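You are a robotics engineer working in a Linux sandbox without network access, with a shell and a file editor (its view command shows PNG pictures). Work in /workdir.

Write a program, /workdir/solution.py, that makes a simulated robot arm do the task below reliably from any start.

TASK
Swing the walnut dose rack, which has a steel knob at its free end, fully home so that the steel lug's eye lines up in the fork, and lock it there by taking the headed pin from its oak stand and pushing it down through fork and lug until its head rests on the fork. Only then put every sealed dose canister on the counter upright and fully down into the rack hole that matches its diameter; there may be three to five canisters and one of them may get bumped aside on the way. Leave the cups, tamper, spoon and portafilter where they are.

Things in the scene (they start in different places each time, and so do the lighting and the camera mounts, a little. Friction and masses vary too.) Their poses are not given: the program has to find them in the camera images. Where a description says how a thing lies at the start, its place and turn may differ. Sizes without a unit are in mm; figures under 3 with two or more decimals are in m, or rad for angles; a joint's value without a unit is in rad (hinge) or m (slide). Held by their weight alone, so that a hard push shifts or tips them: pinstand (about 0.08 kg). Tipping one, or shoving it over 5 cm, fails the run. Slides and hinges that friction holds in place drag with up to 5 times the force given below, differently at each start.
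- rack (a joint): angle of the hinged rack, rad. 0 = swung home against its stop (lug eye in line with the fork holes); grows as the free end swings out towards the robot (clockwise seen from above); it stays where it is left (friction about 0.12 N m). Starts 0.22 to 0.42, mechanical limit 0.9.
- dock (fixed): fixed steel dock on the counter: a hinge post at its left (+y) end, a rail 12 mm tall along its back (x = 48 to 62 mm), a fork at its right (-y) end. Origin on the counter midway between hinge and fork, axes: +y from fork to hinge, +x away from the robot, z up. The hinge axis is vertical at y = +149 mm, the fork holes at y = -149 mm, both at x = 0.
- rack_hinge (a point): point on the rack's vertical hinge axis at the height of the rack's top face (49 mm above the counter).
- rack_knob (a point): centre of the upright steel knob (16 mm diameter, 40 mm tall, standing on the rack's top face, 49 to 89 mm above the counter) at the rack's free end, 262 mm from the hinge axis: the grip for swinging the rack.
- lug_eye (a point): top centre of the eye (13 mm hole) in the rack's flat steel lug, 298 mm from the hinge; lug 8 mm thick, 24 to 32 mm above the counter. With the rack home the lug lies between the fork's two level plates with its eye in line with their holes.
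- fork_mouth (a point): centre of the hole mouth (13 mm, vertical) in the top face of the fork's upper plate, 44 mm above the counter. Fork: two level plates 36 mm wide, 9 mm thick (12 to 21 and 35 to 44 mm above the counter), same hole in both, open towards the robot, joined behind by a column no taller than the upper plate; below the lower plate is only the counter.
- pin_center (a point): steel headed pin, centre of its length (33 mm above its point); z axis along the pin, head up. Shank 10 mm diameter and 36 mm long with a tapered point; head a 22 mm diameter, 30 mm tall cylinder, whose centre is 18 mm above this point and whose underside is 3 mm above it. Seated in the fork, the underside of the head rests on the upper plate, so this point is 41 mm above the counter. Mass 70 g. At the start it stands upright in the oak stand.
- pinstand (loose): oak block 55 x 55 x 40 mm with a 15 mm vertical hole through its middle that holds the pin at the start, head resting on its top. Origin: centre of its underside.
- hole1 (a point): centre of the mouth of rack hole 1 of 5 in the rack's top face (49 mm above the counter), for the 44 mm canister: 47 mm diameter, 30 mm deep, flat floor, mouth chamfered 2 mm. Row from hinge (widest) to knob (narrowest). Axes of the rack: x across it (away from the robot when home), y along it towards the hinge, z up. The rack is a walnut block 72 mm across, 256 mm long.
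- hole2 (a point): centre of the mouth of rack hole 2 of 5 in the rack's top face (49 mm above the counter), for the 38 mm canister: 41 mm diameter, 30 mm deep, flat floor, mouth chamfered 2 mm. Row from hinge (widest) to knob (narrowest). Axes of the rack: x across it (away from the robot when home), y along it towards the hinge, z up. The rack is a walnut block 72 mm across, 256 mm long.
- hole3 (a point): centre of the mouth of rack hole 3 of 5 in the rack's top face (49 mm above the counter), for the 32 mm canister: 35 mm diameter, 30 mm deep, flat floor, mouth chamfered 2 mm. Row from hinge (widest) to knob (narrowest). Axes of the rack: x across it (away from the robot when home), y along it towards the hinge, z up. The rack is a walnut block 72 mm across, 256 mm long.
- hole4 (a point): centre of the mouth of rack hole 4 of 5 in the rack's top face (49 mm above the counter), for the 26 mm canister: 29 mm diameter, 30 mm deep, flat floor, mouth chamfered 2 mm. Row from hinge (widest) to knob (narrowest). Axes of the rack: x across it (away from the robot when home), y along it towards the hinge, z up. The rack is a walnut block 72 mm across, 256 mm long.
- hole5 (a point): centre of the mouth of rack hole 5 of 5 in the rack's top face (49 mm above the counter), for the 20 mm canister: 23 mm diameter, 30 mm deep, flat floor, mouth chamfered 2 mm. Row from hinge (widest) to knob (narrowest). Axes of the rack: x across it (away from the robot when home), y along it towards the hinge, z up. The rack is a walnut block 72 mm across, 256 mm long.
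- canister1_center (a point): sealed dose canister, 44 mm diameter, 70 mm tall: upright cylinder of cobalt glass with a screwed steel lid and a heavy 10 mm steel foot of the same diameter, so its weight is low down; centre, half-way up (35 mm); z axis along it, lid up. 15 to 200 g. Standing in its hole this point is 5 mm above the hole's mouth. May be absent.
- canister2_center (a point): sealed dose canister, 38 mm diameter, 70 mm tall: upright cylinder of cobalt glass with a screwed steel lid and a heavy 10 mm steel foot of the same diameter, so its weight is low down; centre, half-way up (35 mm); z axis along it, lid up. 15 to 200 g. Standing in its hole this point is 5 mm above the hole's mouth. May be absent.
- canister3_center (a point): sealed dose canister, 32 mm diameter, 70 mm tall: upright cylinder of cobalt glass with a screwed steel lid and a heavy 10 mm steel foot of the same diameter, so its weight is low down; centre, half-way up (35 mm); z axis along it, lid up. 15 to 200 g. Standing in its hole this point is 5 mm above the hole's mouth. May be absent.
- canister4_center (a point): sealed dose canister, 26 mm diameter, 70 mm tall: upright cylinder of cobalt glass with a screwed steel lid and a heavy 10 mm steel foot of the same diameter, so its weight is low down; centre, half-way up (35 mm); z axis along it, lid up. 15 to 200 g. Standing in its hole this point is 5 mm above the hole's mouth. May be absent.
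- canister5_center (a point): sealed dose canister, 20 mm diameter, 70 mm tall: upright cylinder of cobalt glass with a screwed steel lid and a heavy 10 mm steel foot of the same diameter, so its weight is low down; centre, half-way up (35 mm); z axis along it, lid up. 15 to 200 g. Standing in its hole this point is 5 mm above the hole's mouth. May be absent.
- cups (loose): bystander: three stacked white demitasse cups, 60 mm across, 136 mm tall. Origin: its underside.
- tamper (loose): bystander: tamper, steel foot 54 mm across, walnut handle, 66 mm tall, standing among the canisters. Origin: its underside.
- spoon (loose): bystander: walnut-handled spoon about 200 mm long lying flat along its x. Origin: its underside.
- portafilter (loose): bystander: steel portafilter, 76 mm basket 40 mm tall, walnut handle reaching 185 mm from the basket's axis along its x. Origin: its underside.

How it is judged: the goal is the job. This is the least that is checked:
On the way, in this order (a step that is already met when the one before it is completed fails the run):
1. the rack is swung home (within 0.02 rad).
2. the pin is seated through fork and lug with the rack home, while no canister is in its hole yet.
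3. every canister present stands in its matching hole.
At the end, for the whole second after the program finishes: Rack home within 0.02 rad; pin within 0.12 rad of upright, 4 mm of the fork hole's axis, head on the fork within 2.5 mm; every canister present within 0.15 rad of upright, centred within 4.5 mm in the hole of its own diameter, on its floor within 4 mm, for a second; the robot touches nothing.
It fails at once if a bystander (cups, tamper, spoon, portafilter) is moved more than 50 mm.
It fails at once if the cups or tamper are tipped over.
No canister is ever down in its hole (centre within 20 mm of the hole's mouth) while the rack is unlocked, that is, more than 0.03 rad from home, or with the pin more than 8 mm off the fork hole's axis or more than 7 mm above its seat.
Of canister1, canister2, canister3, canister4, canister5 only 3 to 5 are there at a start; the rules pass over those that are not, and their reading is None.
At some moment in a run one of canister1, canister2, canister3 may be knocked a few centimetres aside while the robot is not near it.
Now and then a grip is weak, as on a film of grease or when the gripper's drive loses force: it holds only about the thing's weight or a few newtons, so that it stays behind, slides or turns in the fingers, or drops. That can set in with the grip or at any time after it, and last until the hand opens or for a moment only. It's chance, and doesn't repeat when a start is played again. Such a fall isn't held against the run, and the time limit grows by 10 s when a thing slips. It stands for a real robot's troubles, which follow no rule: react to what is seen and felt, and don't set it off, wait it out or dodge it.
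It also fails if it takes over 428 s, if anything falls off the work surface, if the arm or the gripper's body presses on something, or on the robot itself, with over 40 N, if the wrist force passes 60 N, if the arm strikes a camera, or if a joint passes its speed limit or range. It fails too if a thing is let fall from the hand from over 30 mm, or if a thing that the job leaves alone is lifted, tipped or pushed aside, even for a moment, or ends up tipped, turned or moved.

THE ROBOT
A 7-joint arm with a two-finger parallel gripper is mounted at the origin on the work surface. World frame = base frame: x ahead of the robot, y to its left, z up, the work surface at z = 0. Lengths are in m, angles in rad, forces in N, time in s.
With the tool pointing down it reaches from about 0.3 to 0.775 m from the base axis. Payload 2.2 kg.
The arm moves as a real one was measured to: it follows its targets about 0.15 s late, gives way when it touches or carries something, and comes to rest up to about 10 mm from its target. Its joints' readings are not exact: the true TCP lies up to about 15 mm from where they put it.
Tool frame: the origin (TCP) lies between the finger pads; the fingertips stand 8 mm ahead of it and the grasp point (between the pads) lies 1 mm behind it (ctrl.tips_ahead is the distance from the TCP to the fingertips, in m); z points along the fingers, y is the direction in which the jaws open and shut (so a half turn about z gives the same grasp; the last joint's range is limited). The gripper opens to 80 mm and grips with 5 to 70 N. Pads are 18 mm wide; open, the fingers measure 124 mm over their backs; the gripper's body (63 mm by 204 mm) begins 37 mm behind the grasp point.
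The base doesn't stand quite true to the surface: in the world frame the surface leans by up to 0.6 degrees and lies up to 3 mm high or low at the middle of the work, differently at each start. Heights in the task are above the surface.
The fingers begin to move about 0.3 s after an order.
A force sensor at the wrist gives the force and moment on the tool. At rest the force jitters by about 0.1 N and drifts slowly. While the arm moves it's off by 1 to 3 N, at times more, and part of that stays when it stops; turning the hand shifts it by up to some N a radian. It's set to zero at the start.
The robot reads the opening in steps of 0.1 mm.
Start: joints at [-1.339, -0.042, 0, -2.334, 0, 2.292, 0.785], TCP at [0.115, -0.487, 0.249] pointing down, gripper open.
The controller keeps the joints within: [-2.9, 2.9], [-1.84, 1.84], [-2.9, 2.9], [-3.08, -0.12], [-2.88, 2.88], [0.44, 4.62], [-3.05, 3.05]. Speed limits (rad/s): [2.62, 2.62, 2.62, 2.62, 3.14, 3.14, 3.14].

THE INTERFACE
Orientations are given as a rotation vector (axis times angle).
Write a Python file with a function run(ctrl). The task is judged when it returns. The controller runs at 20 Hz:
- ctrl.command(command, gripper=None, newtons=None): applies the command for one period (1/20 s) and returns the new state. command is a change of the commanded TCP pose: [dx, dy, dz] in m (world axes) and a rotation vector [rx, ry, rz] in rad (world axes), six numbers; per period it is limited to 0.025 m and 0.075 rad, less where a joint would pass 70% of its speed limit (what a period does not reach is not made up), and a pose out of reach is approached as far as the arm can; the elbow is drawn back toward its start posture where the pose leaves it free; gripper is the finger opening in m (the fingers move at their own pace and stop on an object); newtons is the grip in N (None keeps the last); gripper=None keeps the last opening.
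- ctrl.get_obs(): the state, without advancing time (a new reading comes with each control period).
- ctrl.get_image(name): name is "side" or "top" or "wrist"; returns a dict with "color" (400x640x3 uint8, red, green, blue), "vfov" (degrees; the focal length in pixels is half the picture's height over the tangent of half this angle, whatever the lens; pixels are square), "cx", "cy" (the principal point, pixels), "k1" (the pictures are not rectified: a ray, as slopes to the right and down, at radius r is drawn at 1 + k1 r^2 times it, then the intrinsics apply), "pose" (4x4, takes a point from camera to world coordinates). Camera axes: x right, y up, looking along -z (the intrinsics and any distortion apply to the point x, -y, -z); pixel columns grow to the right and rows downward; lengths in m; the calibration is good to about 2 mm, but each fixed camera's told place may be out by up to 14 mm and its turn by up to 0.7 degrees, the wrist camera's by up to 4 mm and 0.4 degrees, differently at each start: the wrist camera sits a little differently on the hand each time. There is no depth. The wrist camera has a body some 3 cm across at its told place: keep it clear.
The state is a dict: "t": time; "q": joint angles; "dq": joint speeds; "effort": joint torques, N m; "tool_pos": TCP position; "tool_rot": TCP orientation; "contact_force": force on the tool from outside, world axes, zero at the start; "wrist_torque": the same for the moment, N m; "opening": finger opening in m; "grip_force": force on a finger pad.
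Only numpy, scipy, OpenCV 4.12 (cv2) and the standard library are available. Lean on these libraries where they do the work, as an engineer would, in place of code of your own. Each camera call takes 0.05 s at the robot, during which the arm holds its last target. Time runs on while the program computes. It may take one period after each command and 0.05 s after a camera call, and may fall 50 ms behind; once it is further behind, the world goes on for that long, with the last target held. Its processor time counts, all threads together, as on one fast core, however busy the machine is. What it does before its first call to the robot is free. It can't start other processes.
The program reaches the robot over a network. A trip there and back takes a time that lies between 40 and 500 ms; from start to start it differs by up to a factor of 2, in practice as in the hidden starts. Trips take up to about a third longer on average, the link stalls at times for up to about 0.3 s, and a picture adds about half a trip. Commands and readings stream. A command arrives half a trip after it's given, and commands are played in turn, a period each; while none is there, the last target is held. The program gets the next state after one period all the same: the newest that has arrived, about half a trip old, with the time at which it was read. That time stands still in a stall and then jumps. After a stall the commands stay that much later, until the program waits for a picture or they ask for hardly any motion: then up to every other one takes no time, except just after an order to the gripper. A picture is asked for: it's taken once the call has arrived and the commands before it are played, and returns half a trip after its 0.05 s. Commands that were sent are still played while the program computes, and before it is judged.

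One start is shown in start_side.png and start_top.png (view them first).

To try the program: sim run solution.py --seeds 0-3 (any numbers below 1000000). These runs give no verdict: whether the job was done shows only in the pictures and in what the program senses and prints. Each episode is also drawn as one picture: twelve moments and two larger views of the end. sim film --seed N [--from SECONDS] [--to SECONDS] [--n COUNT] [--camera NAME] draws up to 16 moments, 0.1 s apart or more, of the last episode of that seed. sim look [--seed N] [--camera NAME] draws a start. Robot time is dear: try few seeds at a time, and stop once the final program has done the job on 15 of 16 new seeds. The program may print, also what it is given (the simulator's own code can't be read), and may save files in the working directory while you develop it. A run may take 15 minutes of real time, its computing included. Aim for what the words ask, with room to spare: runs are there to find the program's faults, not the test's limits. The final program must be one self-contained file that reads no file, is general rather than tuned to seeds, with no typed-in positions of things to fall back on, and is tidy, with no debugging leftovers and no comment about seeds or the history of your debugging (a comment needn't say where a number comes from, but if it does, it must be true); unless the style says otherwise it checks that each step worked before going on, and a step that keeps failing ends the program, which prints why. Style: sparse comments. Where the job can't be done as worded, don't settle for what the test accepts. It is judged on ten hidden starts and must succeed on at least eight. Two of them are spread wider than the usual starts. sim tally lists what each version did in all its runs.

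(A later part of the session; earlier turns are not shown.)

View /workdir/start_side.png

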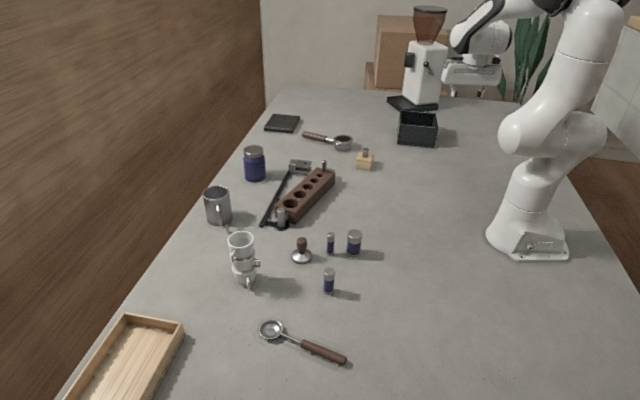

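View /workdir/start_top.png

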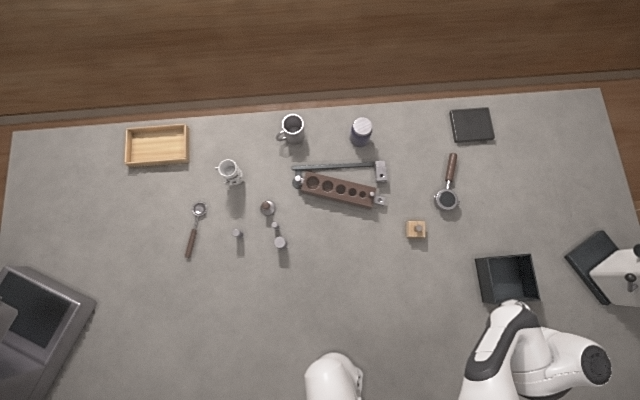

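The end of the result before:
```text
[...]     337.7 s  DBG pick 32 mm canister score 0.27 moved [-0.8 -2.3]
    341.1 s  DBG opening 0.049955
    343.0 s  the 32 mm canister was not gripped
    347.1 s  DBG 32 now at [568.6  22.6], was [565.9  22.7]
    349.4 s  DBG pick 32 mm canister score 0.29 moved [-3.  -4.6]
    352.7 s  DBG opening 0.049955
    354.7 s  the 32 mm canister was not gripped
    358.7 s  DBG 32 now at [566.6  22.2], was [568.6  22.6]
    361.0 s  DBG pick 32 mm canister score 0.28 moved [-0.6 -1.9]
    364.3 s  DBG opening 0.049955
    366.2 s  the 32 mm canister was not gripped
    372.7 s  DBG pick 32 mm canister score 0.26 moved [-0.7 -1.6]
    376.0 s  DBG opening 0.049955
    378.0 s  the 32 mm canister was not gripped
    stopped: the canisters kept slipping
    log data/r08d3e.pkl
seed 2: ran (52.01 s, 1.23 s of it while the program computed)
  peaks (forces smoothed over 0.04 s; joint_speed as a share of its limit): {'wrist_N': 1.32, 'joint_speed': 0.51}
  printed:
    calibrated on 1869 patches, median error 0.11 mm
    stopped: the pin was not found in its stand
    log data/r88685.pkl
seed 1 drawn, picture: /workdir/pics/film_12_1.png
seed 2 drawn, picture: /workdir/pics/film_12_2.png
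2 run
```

View /workdir/pics/film_12_1.png

```bash
cd /workdir; cat > mont.py <<'E'
import sys,pickle,cv2,numpy as np
I,L=pickle.load(open(f'data/r{sys.argv[1]}.pkl','rb'));a,b=map(float,sys.argv[2:4])
ims=[]
for j,(n,im,k) in enumerate(I):
    t=L[min(k,len(L)-1)]['t']
    if a<=t<=b:
        c=im['color'][...,::-1].copy();cv2.putText(c,f'{j} {t:.1f}',(5,20),0,.7,(0,255,255),2);ims.append(c)
ims=ims[:20];w=3 if len(ims)<=12 else 4
while len(ims)%w:ims.append(ims[0]*0)
cv2.imwrite('m.png',cv2.resize(np.vstack([np.hstack(ims[i:i+w]) for i in range(0,len(ims),w)]),None,fx=3/w,fy=3/w,interpolation=3))
E
python3 mont.py 08d3e 70 192
```

View /workdir/m.png

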